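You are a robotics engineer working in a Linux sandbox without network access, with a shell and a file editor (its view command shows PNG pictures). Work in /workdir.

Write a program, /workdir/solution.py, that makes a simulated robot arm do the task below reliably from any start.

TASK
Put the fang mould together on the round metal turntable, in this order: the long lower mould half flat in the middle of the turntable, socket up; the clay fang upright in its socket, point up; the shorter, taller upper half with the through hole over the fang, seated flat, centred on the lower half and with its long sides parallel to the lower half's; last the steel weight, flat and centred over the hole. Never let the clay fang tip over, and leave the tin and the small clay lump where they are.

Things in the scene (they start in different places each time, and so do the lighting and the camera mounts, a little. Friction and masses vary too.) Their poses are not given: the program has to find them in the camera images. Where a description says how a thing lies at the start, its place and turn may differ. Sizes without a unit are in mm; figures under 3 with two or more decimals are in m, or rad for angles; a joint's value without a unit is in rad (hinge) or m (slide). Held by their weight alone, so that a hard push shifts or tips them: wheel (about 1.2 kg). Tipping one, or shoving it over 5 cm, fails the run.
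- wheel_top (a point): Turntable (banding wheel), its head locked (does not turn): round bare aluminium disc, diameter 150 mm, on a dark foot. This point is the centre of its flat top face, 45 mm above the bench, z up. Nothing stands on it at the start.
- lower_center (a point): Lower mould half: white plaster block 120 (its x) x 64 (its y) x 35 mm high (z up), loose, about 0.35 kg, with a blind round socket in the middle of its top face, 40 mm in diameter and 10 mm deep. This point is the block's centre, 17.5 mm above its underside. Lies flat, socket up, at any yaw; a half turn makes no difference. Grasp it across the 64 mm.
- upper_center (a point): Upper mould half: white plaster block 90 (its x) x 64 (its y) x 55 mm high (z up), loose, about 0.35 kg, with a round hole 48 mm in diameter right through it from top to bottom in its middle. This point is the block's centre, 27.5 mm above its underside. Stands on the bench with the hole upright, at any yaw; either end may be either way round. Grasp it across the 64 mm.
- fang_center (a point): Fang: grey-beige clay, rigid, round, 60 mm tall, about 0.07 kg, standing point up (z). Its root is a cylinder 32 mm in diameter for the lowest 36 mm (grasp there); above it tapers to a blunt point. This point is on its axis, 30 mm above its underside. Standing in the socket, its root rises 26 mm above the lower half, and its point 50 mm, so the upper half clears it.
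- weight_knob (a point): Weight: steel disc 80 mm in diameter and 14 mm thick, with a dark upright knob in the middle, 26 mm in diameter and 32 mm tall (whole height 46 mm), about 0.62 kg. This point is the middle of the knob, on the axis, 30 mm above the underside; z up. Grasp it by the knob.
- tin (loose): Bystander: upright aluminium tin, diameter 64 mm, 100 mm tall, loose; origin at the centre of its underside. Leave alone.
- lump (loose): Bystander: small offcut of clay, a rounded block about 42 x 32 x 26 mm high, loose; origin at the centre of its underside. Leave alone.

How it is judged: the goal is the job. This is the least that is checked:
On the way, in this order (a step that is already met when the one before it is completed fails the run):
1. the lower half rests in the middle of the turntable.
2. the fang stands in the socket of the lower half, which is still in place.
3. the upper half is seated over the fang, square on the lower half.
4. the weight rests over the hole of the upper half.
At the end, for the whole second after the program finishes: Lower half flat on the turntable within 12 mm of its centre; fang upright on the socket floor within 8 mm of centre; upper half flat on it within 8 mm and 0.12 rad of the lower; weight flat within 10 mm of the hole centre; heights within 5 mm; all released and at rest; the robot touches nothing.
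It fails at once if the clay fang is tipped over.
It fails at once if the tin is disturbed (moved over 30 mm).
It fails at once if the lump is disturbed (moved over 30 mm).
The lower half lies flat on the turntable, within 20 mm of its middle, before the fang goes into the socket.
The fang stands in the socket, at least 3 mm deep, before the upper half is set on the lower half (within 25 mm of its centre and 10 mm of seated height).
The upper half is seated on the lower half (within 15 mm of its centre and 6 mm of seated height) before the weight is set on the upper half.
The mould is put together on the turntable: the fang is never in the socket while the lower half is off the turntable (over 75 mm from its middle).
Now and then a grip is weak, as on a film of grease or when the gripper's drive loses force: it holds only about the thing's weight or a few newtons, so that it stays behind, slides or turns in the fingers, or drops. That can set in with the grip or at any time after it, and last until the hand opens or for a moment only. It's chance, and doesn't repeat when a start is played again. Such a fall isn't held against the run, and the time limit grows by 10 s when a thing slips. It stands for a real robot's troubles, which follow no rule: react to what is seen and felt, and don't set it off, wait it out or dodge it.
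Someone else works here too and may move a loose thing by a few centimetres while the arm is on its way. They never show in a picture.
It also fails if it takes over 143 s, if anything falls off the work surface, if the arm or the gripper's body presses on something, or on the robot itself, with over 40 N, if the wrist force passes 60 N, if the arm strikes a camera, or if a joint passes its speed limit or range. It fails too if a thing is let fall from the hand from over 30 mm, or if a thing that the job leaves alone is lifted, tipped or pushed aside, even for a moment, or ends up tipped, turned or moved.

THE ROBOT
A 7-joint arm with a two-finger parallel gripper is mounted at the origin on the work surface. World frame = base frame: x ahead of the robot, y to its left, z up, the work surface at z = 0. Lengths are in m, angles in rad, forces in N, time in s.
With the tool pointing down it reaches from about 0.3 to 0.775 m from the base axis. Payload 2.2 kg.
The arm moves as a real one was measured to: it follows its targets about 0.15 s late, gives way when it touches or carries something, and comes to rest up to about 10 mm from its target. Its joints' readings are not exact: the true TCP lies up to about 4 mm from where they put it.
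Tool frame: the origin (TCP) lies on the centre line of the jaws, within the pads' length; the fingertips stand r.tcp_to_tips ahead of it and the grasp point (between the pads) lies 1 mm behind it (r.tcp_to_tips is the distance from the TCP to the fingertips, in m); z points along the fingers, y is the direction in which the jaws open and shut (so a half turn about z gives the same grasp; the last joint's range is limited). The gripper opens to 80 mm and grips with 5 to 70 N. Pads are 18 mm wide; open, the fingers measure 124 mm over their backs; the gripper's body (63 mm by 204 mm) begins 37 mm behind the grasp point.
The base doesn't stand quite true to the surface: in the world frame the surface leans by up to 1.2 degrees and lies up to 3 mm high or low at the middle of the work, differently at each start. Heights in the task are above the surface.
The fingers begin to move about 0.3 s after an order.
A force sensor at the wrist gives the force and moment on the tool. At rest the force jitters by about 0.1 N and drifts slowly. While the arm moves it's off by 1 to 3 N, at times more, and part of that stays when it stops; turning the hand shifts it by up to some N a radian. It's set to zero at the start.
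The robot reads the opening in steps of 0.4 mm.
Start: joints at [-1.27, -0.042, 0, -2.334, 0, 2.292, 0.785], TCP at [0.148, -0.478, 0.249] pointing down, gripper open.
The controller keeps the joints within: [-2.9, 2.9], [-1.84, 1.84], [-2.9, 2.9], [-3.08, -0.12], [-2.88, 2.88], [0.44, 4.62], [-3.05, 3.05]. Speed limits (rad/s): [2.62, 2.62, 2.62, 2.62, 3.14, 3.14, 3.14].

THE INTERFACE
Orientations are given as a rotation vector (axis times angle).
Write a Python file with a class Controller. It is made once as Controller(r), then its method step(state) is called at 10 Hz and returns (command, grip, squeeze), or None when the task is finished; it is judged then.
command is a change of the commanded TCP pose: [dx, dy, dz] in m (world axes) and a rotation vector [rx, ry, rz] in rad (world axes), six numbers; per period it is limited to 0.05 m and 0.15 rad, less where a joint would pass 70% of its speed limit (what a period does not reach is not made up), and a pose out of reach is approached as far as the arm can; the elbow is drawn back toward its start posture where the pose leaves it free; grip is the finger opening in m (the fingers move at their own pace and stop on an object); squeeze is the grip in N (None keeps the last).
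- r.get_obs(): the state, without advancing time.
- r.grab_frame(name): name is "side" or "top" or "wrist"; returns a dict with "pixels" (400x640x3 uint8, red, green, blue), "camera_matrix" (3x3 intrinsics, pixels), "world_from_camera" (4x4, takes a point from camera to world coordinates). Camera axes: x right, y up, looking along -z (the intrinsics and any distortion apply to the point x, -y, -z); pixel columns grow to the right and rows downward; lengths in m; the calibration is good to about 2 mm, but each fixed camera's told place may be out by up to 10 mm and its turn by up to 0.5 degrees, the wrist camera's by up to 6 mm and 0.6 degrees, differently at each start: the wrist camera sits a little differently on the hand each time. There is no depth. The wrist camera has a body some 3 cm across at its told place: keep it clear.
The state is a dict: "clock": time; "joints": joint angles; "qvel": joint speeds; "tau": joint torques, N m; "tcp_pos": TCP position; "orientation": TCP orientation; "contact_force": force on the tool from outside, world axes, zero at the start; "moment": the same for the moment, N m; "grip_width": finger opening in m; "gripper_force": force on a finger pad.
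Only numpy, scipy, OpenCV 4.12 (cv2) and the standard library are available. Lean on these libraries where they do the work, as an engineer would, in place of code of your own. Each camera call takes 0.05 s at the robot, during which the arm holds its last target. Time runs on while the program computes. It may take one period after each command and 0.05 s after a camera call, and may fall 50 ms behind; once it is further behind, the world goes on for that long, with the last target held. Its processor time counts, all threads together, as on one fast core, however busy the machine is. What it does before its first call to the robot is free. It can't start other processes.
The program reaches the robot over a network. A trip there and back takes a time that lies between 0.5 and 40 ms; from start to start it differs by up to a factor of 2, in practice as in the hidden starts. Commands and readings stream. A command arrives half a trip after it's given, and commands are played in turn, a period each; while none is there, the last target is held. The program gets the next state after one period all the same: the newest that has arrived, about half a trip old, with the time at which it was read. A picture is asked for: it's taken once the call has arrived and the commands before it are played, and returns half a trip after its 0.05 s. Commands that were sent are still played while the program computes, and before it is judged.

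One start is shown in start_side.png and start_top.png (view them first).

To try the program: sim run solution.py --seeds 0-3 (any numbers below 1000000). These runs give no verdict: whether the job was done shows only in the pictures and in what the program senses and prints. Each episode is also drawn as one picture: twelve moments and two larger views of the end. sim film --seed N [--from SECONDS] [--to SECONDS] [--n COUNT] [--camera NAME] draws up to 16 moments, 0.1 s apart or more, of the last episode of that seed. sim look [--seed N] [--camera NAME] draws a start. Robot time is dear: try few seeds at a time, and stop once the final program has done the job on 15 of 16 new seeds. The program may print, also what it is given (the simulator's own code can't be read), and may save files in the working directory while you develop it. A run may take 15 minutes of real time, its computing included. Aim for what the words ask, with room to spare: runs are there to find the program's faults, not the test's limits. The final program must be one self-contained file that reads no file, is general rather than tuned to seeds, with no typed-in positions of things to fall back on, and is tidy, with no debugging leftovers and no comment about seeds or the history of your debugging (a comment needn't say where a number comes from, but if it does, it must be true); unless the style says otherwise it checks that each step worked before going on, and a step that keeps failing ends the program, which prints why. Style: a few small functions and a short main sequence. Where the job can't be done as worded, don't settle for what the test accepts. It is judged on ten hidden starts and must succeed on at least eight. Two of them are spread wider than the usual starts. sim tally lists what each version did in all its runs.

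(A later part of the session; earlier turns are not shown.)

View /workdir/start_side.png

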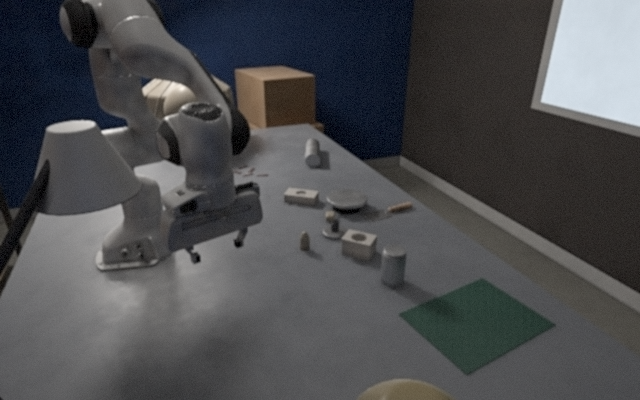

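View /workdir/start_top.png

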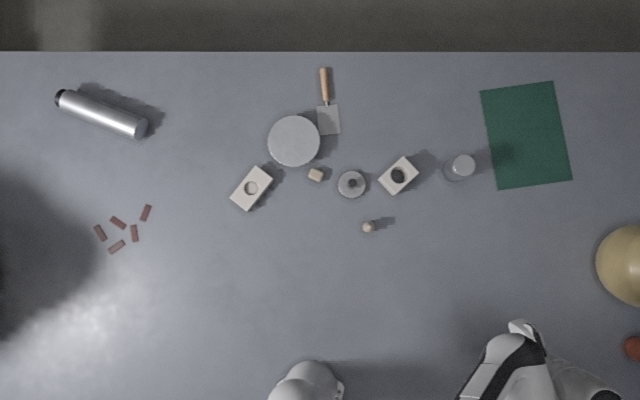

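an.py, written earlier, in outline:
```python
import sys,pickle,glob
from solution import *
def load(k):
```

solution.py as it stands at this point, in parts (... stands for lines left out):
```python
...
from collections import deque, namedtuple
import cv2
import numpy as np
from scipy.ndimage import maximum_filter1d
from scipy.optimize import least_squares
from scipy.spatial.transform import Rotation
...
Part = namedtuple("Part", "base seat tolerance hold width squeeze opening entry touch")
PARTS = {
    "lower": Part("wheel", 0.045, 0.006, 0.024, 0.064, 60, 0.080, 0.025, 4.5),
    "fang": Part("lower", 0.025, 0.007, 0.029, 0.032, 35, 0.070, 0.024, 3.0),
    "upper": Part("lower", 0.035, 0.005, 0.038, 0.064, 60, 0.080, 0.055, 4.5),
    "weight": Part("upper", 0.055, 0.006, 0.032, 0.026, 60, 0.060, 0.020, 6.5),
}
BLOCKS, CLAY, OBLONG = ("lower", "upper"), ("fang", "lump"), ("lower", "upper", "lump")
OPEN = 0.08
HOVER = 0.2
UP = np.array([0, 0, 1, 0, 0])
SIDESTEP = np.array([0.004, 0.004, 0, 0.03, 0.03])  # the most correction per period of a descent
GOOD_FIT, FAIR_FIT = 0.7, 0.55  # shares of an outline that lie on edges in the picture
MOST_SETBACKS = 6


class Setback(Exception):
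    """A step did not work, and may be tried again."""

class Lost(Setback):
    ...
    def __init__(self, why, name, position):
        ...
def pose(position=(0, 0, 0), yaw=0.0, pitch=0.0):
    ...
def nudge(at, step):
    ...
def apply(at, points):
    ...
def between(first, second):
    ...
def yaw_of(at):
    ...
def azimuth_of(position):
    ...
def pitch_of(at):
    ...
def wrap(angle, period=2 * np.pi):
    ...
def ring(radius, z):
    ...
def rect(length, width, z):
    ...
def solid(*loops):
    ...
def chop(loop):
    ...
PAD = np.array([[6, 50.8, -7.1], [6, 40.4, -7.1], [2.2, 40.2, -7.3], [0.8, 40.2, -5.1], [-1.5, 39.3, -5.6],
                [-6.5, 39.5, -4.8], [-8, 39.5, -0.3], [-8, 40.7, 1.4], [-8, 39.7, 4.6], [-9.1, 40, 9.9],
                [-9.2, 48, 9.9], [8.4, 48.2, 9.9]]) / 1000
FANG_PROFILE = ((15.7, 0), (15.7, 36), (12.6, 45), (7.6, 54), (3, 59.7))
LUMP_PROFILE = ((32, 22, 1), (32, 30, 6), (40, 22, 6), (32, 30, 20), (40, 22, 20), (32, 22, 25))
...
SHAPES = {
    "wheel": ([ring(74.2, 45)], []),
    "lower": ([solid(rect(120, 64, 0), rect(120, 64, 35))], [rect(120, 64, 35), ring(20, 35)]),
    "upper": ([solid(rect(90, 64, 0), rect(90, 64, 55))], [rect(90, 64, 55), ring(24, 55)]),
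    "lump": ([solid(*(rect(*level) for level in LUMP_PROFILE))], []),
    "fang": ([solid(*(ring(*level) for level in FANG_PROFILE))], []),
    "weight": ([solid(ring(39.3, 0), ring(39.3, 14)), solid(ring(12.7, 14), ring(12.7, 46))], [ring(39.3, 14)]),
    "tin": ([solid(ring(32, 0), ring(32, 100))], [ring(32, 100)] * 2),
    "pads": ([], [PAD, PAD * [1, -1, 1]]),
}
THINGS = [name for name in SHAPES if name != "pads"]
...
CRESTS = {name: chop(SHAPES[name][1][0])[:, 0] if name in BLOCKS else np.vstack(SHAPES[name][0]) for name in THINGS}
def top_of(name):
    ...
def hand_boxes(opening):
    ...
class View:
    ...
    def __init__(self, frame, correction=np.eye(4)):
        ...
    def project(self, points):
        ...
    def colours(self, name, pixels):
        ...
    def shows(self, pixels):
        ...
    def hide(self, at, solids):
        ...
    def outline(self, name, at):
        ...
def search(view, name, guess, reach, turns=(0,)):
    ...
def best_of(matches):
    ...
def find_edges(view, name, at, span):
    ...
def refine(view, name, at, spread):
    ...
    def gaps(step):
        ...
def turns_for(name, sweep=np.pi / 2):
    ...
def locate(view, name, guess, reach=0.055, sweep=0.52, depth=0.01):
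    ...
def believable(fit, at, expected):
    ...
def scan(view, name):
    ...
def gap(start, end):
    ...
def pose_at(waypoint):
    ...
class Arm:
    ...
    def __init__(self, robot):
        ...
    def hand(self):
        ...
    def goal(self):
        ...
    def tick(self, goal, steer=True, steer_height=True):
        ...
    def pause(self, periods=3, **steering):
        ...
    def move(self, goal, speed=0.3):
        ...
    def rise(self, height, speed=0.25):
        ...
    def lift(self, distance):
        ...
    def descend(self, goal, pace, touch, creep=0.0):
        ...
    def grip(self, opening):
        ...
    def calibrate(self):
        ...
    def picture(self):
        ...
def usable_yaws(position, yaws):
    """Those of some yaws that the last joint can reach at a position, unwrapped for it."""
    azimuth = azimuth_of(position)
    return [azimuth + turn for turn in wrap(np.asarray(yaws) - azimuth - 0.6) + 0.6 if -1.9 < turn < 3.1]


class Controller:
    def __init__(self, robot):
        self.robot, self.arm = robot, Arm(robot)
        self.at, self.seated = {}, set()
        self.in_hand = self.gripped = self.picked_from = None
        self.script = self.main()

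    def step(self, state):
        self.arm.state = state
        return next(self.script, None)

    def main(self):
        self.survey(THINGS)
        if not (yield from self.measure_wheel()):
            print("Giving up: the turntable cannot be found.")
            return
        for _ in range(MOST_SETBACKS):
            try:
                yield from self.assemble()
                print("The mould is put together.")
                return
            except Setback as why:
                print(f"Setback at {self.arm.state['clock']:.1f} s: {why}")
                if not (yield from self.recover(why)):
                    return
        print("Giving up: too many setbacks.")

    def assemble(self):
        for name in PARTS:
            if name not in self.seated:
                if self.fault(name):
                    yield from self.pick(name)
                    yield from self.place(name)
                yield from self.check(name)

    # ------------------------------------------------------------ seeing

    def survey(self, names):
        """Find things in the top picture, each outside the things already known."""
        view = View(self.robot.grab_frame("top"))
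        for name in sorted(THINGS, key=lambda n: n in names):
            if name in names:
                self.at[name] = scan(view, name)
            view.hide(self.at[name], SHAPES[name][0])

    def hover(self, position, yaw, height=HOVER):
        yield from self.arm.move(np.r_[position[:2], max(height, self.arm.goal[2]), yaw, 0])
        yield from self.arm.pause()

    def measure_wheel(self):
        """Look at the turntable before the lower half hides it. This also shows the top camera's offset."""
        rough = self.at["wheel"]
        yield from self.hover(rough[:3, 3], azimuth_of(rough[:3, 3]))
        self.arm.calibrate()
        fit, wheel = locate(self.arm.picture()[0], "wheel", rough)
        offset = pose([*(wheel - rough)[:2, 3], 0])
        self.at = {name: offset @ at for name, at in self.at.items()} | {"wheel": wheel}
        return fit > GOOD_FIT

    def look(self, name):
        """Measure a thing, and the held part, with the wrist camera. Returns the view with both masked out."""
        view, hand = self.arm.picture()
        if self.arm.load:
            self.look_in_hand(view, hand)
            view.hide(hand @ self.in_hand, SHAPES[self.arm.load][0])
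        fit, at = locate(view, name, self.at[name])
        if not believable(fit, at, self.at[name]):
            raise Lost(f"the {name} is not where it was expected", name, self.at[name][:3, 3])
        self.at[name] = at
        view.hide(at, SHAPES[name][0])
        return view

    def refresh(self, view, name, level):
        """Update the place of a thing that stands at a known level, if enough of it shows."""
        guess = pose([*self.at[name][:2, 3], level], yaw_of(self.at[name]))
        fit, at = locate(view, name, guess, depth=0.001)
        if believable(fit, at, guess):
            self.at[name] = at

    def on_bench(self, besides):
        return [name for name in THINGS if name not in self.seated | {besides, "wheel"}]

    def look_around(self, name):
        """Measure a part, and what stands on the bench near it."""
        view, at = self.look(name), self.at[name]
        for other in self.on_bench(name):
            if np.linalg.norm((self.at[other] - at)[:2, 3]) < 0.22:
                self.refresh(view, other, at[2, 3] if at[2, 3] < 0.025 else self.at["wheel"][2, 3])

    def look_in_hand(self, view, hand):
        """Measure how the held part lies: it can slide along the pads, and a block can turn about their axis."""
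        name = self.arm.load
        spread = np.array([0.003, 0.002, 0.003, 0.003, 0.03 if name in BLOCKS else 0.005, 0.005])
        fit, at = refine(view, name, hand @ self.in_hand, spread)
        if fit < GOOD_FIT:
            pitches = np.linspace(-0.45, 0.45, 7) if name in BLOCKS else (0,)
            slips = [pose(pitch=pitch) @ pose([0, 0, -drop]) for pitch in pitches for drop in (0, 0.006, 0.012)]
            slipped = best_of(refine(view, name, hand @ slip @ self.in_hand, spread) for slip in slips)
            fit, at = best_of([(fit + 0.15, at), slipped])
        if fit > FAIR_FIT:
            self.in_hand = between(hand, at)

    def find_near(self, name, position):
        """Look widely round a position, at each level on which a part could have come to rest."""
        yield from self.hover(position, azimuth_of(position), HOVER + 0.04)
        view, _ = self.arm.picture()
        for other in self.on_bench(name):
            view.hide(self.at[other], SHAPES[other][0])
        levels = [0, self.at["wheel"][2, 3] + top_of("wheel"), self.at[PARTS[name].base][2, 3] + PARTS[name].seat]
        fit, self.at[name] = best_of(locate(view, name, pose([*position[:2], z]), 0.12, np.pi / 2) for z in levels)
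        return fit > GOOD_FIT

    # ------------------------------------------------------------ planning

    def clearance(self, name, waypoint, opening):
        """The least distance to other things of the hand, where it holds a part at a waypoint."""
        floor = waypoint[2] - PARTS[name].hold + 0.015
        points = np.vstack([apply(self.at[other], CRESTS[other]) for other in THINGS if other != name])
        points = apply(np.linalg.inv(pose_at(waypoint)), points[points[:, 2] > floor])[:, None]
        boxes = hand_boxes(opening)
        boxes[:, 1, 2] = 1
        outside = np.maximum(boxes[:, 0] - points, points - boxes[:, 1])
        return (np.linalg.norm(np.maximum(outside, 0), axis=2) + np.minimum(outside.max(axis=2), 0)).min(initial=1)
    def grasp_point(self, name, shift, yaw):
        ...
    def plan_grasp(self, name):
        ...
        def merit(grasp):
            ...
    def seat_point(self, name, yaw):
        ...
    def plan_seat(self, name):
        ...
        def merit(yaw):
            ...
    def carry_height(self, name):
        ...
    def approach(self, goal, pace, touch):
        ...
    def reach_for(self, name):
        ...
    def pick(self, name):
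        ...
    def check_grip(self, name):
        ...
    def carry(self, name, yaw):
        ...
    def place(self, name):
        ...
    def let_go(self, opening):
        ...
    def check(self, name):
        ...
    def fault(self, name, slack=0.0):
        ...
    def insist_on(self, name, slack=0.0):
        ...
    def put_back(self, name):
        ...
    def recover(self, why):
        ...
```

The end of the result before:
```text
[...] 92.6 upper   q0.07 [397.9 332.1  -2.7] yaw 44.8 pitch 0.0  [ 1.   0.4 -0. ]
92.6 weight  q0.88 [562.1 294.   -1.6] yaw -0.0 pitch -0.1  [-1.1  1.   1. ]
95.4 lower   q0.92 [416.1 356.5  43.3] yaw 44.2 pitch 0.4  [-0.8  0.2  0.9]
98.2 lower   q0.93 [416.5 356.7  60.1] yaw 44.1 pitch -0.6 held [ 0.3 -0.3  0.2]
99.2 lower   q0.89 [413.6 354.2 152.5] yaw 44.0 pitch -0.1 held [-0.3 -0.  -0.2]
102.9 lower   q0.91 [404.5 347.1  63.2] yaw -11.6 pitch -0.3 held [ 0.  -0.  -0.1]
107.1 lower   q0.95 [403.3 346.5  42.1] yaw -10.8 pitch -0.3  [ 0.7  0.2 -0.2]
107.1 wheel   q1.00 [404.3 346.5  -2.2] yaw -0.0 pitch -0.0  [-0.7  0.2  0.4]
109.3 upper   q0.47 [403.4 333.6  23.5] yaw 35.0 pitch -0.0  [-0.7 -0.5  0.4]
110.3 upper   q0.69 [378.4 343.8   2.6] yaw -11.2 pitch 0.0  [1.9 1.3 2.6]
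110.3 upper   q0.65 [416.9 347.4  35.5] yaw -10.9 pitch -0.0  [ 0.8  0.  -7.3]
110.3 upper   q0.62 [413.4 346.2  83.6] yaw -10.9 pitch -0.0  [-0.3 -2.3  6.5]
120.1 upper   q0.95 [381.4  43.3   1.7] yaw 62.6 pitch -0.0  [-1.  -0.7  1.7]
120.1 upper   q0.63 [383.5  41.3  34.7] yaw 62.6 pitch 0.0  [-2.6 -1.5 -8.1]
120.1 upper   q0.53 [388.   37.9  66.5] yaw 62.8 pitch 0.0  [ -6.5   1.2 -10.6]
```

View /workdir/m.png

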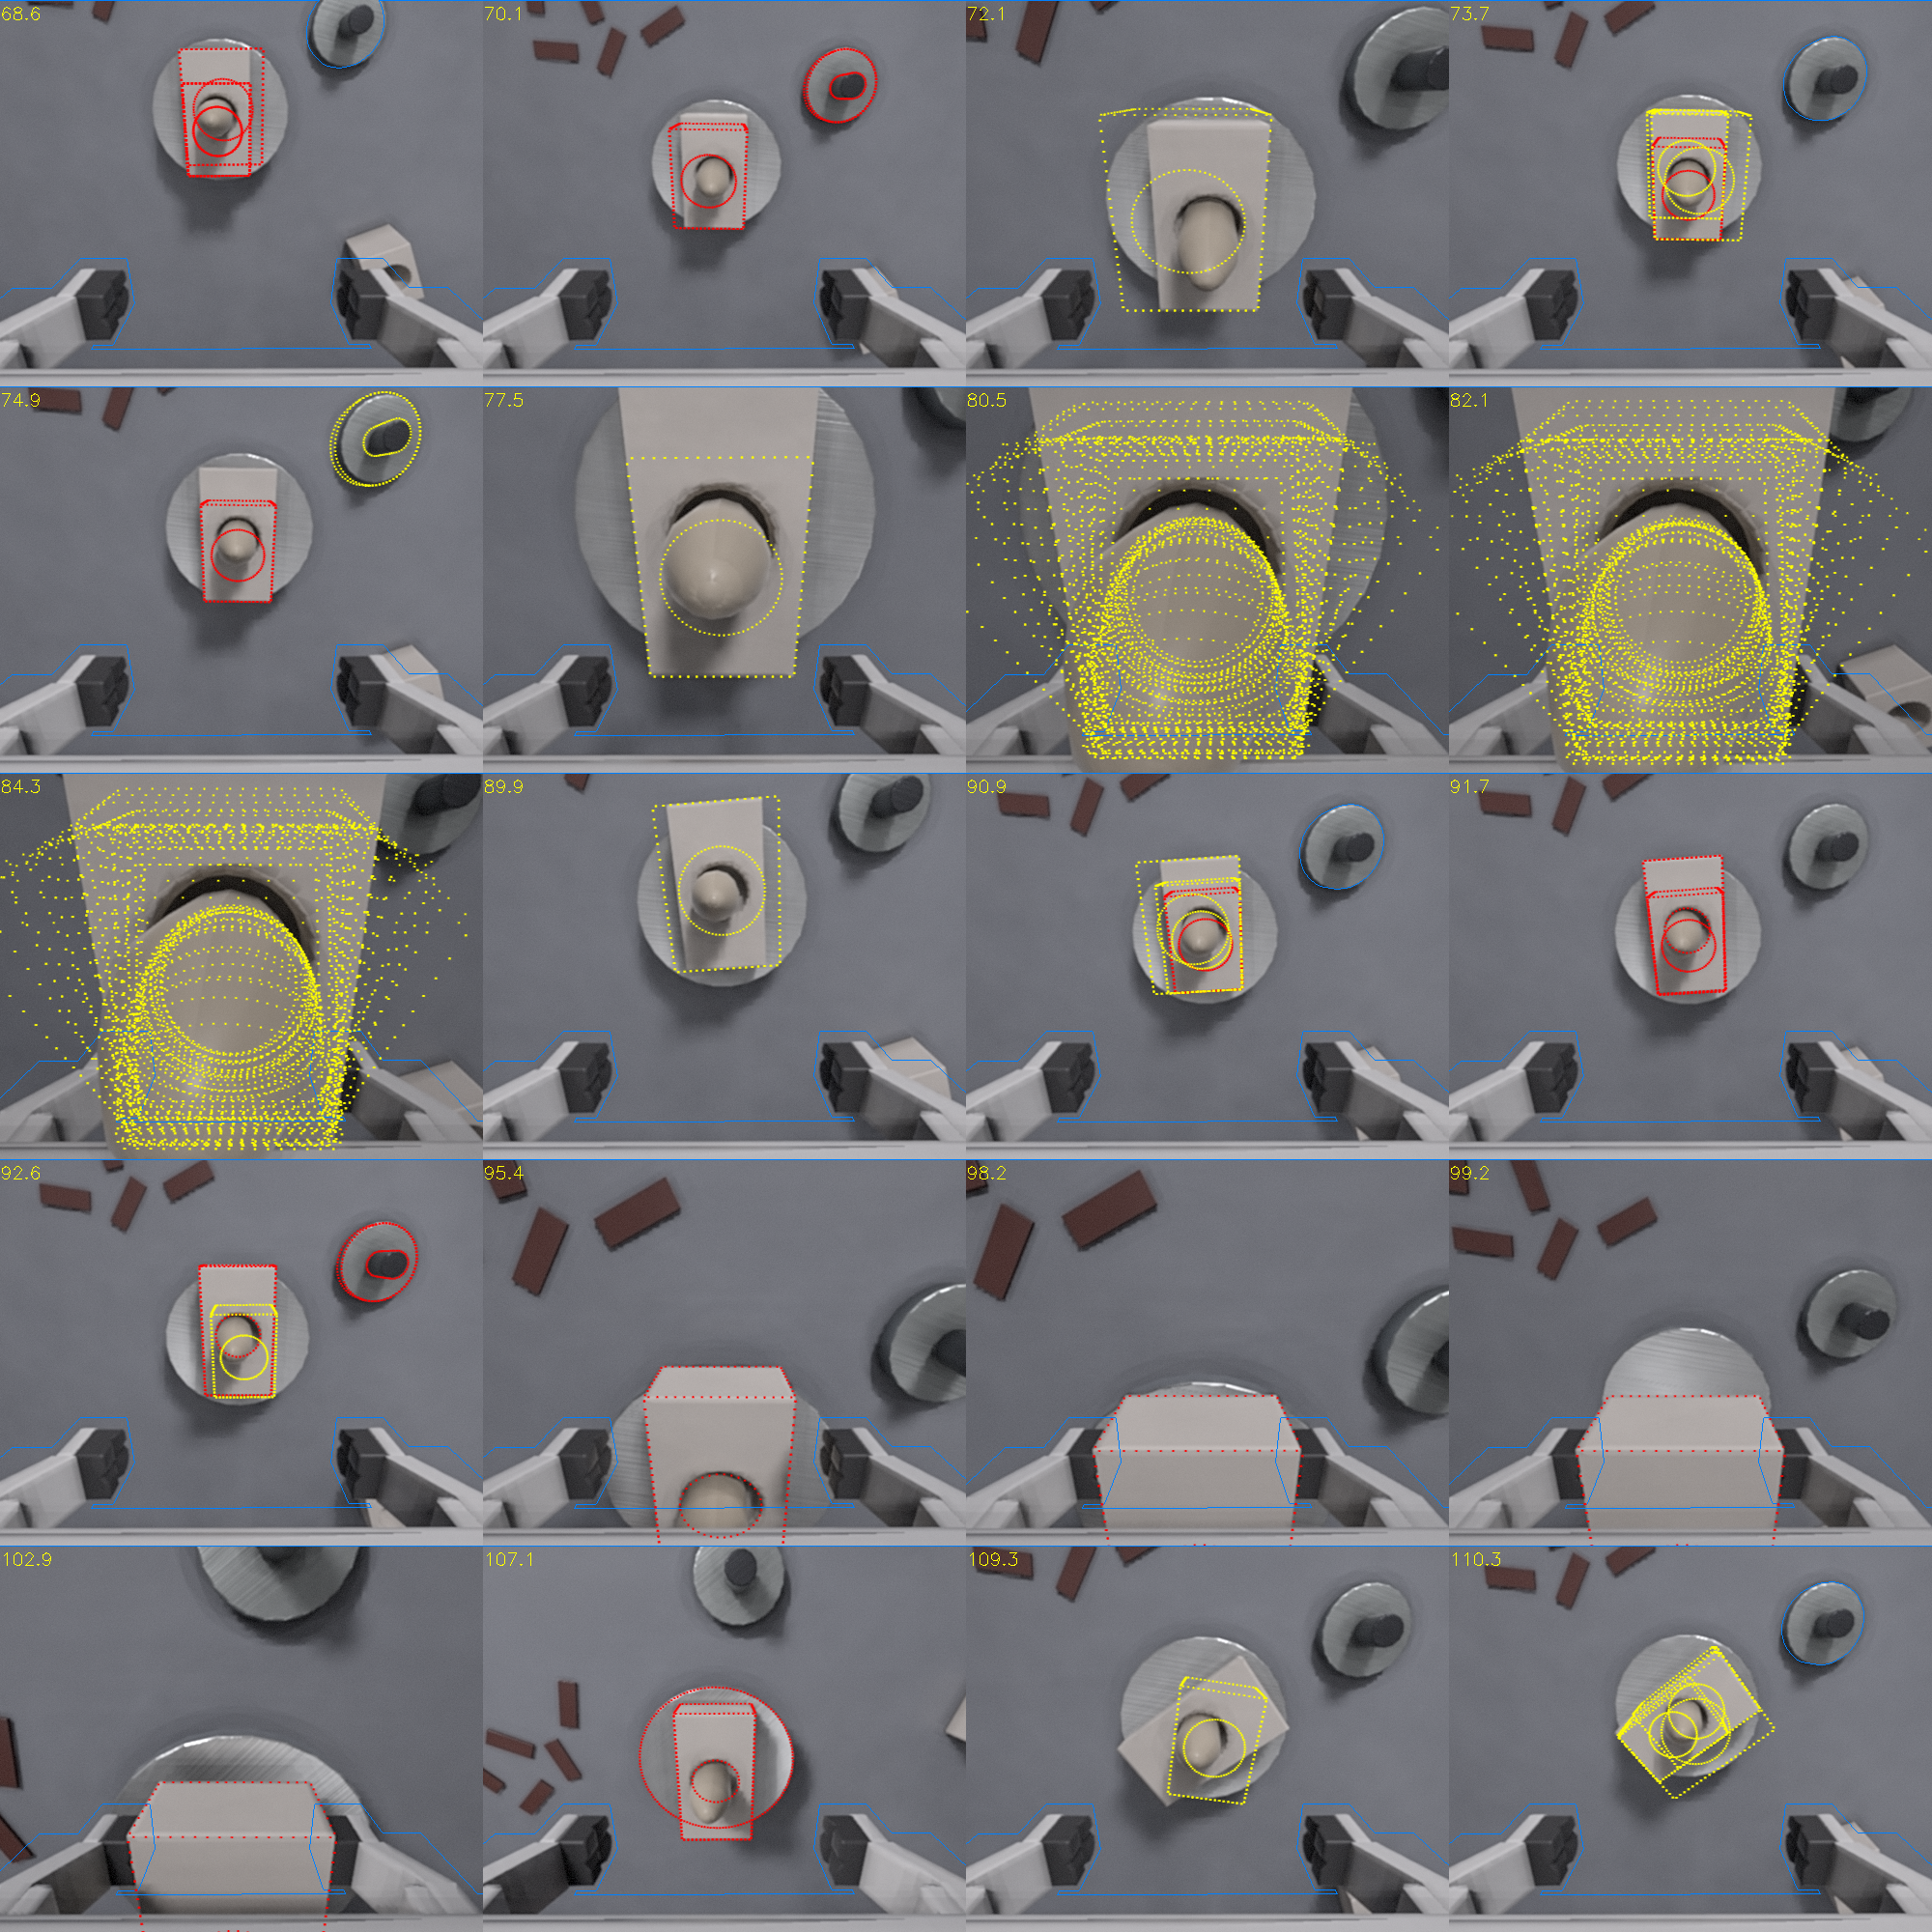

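```bash
cd /workdir; cat > t11.py <<'E'
from an import *
import solution as S
files=sorted(glob.glob('data/r*.pk'))[2:]
def meas(v,n,at):
    p,e,nm,s,l,seen=find_edges(v,n,at,2)
    g=np.abs(((v.project(apply(at,p))-e)*nm).sum(1));den=max(l[seen].sum(),min(.3*l.sum(),200))
    tg=nm[:,::-1]*[1,-1];d=lambda u:np.linalg.norm(v.colours(n,(e+u)[None])[0]-v.colours(n,(e-u)[None])[0],axis=1)
    ori=d(nm)>2*d(tg)
    return [l[(g<1.5)&(s>.25)].sum()/den,l[(g<1.5)&(s>.5)].sum()/den,l[(g<1.5)&(s>.25)&ori].sum()/den,l[(g<1.5)&(s>.5)&ori].sum()/den,l[(g<1.5)&(s>.8)&ori].sum()/den]
T={};F={}
for fn in files:
    if fn[-7:-3] in('0988',): continue
    D=pickle.load(open(fn,'rb'));last=-1;cnt={}
    for r in D['fits']: cnt[r[0],r[1]]=cnt.get((r[0],r[1]),0)+1
    for i,n,q,a,cam,cl,at0,sp in D['fits']:
        if n=='pads' or (i==last and sp[2]<.002): continue
        t,cn,f,w=D['frames'][i];v=View(f);v.camera=cam;v.clear=np.unpackbits(cl).reshape(400,640)
        if fn[-7:-3]=='8200' and 66<t<119 and n=='upper':
            if sp[1]>.005: F.setdefault(n,[]).append(meas(v,n,a))
            continue
        if cnt[i,n]>1 or q<.55: continue
        last=i;T.setdefault(n+('H' if sp[1]<.005 else ''),[]).append(meas(v,n,a))
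        if sp[1]>.005 and w>.079 and n in PARTS:
            m={'lower':'upper','upper':'lower','weight':'fang','fang':'weight'}[n]
            F.setdefault(m,[]).append(meas(v,m,locate(v,m,pose(a[:3,3],yaw_of(a)),.1,1.57)[1]))
np.set_printoptions(precision=2)
for k,x in T.items(): print('true',k,len(x),np.min(x,0),np.percentile(x,10,0),np.median(x,0))
for k,x in F.items(): print('false',k,len(x),np.max(x,0),np.percentile(x,90,0),np.median(x,0))
E
python3 t11.py;python3 an.py fit 5041 60 80 >/dev/null
```

View /workdir/m.png

```text
true wheel 12 [0.99 0.99 0.98 0.98 0.98] [1.   1.   0.99 0.99 0.99] [1.   1.   0.99 0.99 0.99]
true lower 83 [0.81 0.81 0.79 0.79 0.79] [0.91 0.91 0.89 0.88 0.86] [0.95 0.95 0.94 0.94 0.94]
true lump 7 [0.46 0.46 0.46 0.46 0.46] [0.47 0.47 0.46 0.46 0.46] [0.6  0.6  0.58 0.58 0.58]
true tin 2 [0.92 0.89 0.87 0.85 0.81] [0.93 0.89 0.88 0.85 0.81] [0.93 0.89 0.89 0.86 0.81]
true lowerH 31 [0.82 0.75 0.79 0.74 0.67] [0.83 0.81 0.8  0.78 0.74] [0.87 0.86 0.84 0.83 0.82]
true fang 39 [0.68 0.68 0.68 0.68 0.66] [0.87 0.83 0.82 0.8  0.74] [0.96 0.95 0.95 0.95 0.95]
true upper 61 [0.78 0.78 0.76 0.76 0.76] [0.84 0.84 0.83 0.83 0.82] [0.92 0.92 0.91 0.91 0.89]
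true fangH 39 [0.7  0.59 0.66 0.54 0.35] [0.77 0.69 0.7  0.64 0.45] [0.88 0.84 0.84 0.84 0.75]
true weight 38 [0.62 0.62 0.6  0.6  0.59] [0.78 0.78 0.74 0.74 0.73] [0.88 0.88 0.84 0.84 0.83]
true upperH 36 [0.74 0.66 0.69 0.63 0.55] [0.76 0.75 0.74 0.73 0.72] [0.81 0.8  0.77 0.77 0.76]
true weightH 34 [0.75 0.7  0.64 0.62 0.51] [0.79 0.71 0.67 0.63 0.58] [0.84 0.8  0.74 0.72 0.69]
false upper 68 [0.98 0.98 0.98 0.98 0.98] [0.74 0.72 0.71 0.7  0.69] [0.67 0.62 0.59 0.57 0.53]
false weight 22 [0.52 0.43 0.37 0.31 0.3 ] [0.47 0.42 0.36 0.31 0.28] [0.44 0.33 0.3  0.24 0.19]
false lower 51 [0.75 0.7  0.67 0.64 0.63] [0.72 0.65 0.62 0.6  0.59] [0.65 0.59 0.58 0.55 0.52]
false fang 25 [0.83 0.75 0.78 0.72 0.63] [0.66 0.6  0.58 0.51 0.48] [0.5  0.4  0.42 0.35 0.33]
```

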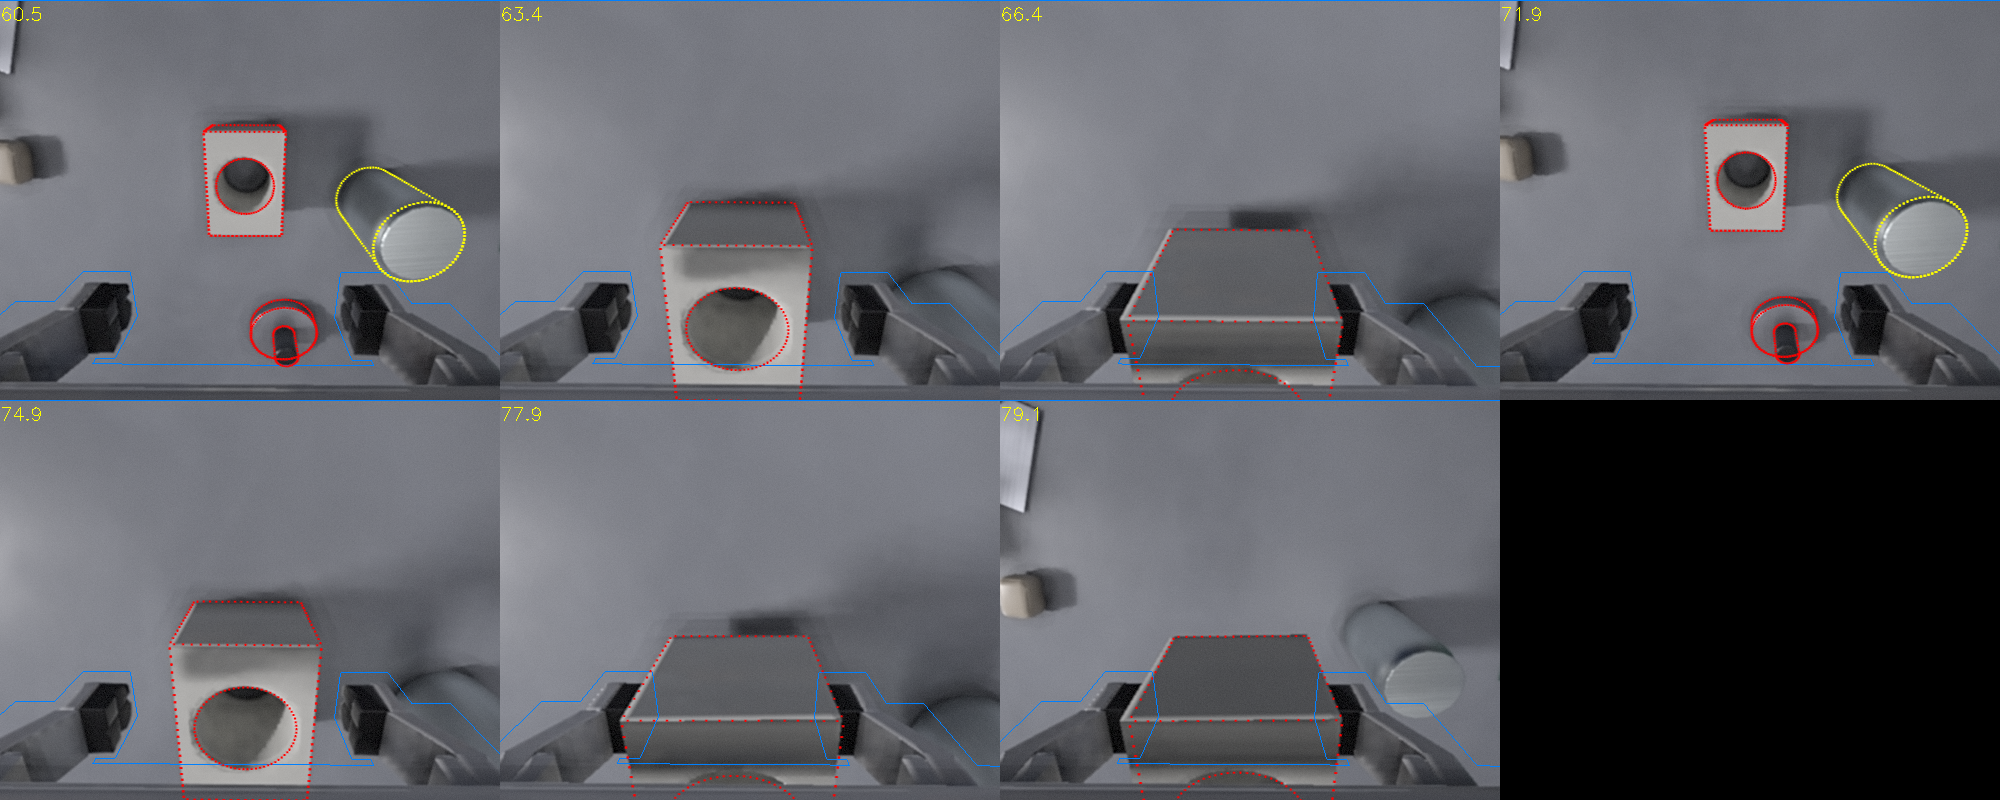

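```bash
cd /workdir; python3 - <<'E'
s=open('solution.py').read()
def rep(a,b):
    global s
    assert a in s,a
    s=s.replace(a,b)
def span(a,b,new):
    global s
    i=s.index(a);j=s.index(b,i) if b else len(s)
    s=s[:i]+new+s[j:]
span('    def find_near','    # ------------------------------------------------------------ planning','''    def find_near(self, name, position):
        """Look for a part round a position: in its seat, or clear of other things on the bench or the turntable."""
        yield from self.hover(position, azimuth_of(position), HOVER + 0.04)
        view, _ = self.arm.picture()
        seat = self.at[PARTS[name].base] @ pose([0, 0, PARTS[name].seat])
        matches = []
        if np.linalg.norm(seat[:2, 3] - position[:2]) < 0.1:
            matches.append(locate(view, name, seat, 0.03, depth=0.0005))
        for other in set(THINGS) - {name, "wheel"}:
            view.hide(self.at[other], SHAPES[other][0])
        for level in (0, self.at["wheel"][2, 3] + top_of("wheel")):
            matches.append(locate(view, name, pose([*position[:2], level]), 0.15, np.pi / 2))
        fit, self.at[name] = best_of(matches)
        return fit > SURE_FIT

''')
rep('GOOD_FIT, FAIR_FIT = 0.7, 0.55','SURE_FIT, GOOD_FIT, FAIR_FIT = 0.75, 0.7, 0.55')
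rep('''        fit, at = refine(view, name, hand @ self.in_hand, spread)
''','''        fit, at = refine(view, name, hand @ self.in_hand, spread / 4)
''')
span('    def on_bench','    def look_around','')
rep('for other in self.on_bench(name):\n            if np','for other in set(THINGS) - self.seated - {name, "wheel"}:\n            if np')
open('solution.py','w').write(s)
E
cat > t12.py <<'E'
from an import *
np.set_printoptions(precision=2)
files=sorted(glob.glob('data/r*.pk'))[2:];Z={}
for fn in files:
    D=pickle.load(open(fn,'rb'));seen=set();o=''
    for i,n,q,a,cam,cl,at0,sp in D['fits']:
        if n=='pads' or i in seen: continue
        seen.add(i)
        t,cn,f,w=D['frames'][i];v=View(f);v.camera=cam;v.clear=np.unpackbits(cl).reshape(400,640)
        if sp[1]<.005:
            q2,b=refine(v,n,at0,np.array([0.003, 0.002, 0.003, 0.003, 0.03 if n in BLOCKS else 0.005, 0.005])/4)
            o+=f' {n[0]}{q2*100:.0f}/{np.degrees(pitch_of(b)-pitch_of(at0)):.0f}/{(b-at0)[2,3]*1e3:.0f}'
        elif q>.7 and a[2,3]>.035 and w>.079:
            if n=='lower': Z.setdefault('fang in empty',[]).append(locate(v,'fang',a@pose([0,0,.025]),.03,depth=.0005)[0])
            if n=='fang': Z.setdefault('upper on lower',[]).append(locate(v,'upper',pose(a[:3,3]+[0,0,.01],yaw_of(a)),.03,depth=.0005)[0])
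            if n=='upper': Z.setdefault('weight on upper',[]).append(locate(v,'weight',a@pose([0,0,.055]),.03,depth=.0005)[0])
    print(fn[-7:],o)
for k in Z: print(k,np.array(Z[k]))
E
python3 t12.py
```

```text
7504.pk  l83/1/-0 l87/0/-0 f82/-0/0 f78/-0/0 f89/0/-0 u84/0/-1 u85/-0/-0 u86/-0/-0 w81/-0/1 w92/-0/1 w93/-0/0
8511.pk  l87/-0/-0 l82/0/0 f89/0/-0 f82/0/-0 f78/0/-0 u83/0/-0 u80/-0/0 u80/0/0 w88/-0/1 w81/-0/0 w80/-0/-0
0988.pk  l87/-0/-1 l84/-0/-1
0344.pk  l89/1/0 l85/-0/-0 f84/-0/0 f80/-0/0 f84/0/-0 u86/1/-1 u81/0/0 u84/-0/-0 w87/-0/-0 w84/-0/1 w89/-0/0
6767.pk  l89/-0/-0 l88/-0/-0 f89/-0/0 f67/-0/-0 f83/0/-0 u76/-0/-1 u76/-0/-0 u75/0/0 w77/0/1 w85/0/1 w86/0/-0
4850.pk  l85/0/0 l85/0/-0 f100/0/-0 f83/0/-0 f95/-0/0 u94/0/0 u98/0/-0 u90/0/-0 u94/0/-0 u98/0/-0
2361.pk  l89/1/-0 l83/1/1 f95/0/-0 f71/-0/0 f100/0/-0 u77/0/-1 u76/1/1 u78/-0/-0 w82/-0/1 w78/0/-1 w79/0/0
6846.pk  l98/-1/0 l100/1/-0 f87/-0/0 f91/0/-0 f80/-0/0 u49/-0/-1 u88/1/-0 u79/-0/-0 u82/0/-0 w77/-0/0 w77/0/0 w81/0/0
7185.pk  l88/0/-0 l87/0/-0 f84/0/-0 f67/0/-0 f100/-0/0 u73/1/-0 u78/-0/-0 u80/0/0 w76/0/0 w81/0/-0 w75/0/-0
3498.pk  l82/1/0 l82/0/-0 f89/0/-0 f88/-0/0 f93/-0/-0 u70/1/-0 u76/-0/-0 u78/0/0 w86/-0/1 w87/-0/0 w70/-0/-0
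5041.pk  l87/-0/-0 l87/-0/-0 l83/1/0 f88/-0/0 f74/-0/0 f81/0/-1 f86/0/-0 u79/-0/0 u66/-0/0 u98/0/-0 u100/0/-0 u100/-0/-0 u92/-0/-0 w80/-0/1 w84/-0/-0 w82/0/0 w80/-0/0
3034.pk  l86/0/-0 l83/0/0 l85/0/-0 l86/0/-0 l86/0/-0 f89/-0/-0 f85/-0/0 f77/0/-0 f88/0/-0 u76/0/-1 u74/-0/0 u74/0/-1 u74/0/0 w81/-0/-0 w81/0/-0 w76/-0/1 w81/0/0 w87/0/-0 w82/-0/0
8200.pk  l87/-0/-0 l57/-0/-1 l73/-0/-0 f46/-0/-0 f88/0/0 f87/0/-0 f66/0/-0 f77/0/-0 u73/0/-0 u78/-1/-0 u53/-0/-0 u49/-0/0 u53/-0/-0 l95/-0/0 l89/0/-0 l91/-0/-0
fang in empty [0.5  0.55 0.49 0.52 0.51 0.57 0.46 0.78 0.51 0.48 0.51 0.61 0.6  0.66 0.59]
upper on lower [0.6  0.64 0.61 0.53 0.61 0.65 0.6  0.56]
weight on upper [0.5  0.45 0.51 0.5  0.5  0.69 0.54 0.49 0.33 0.5  0.51]
```

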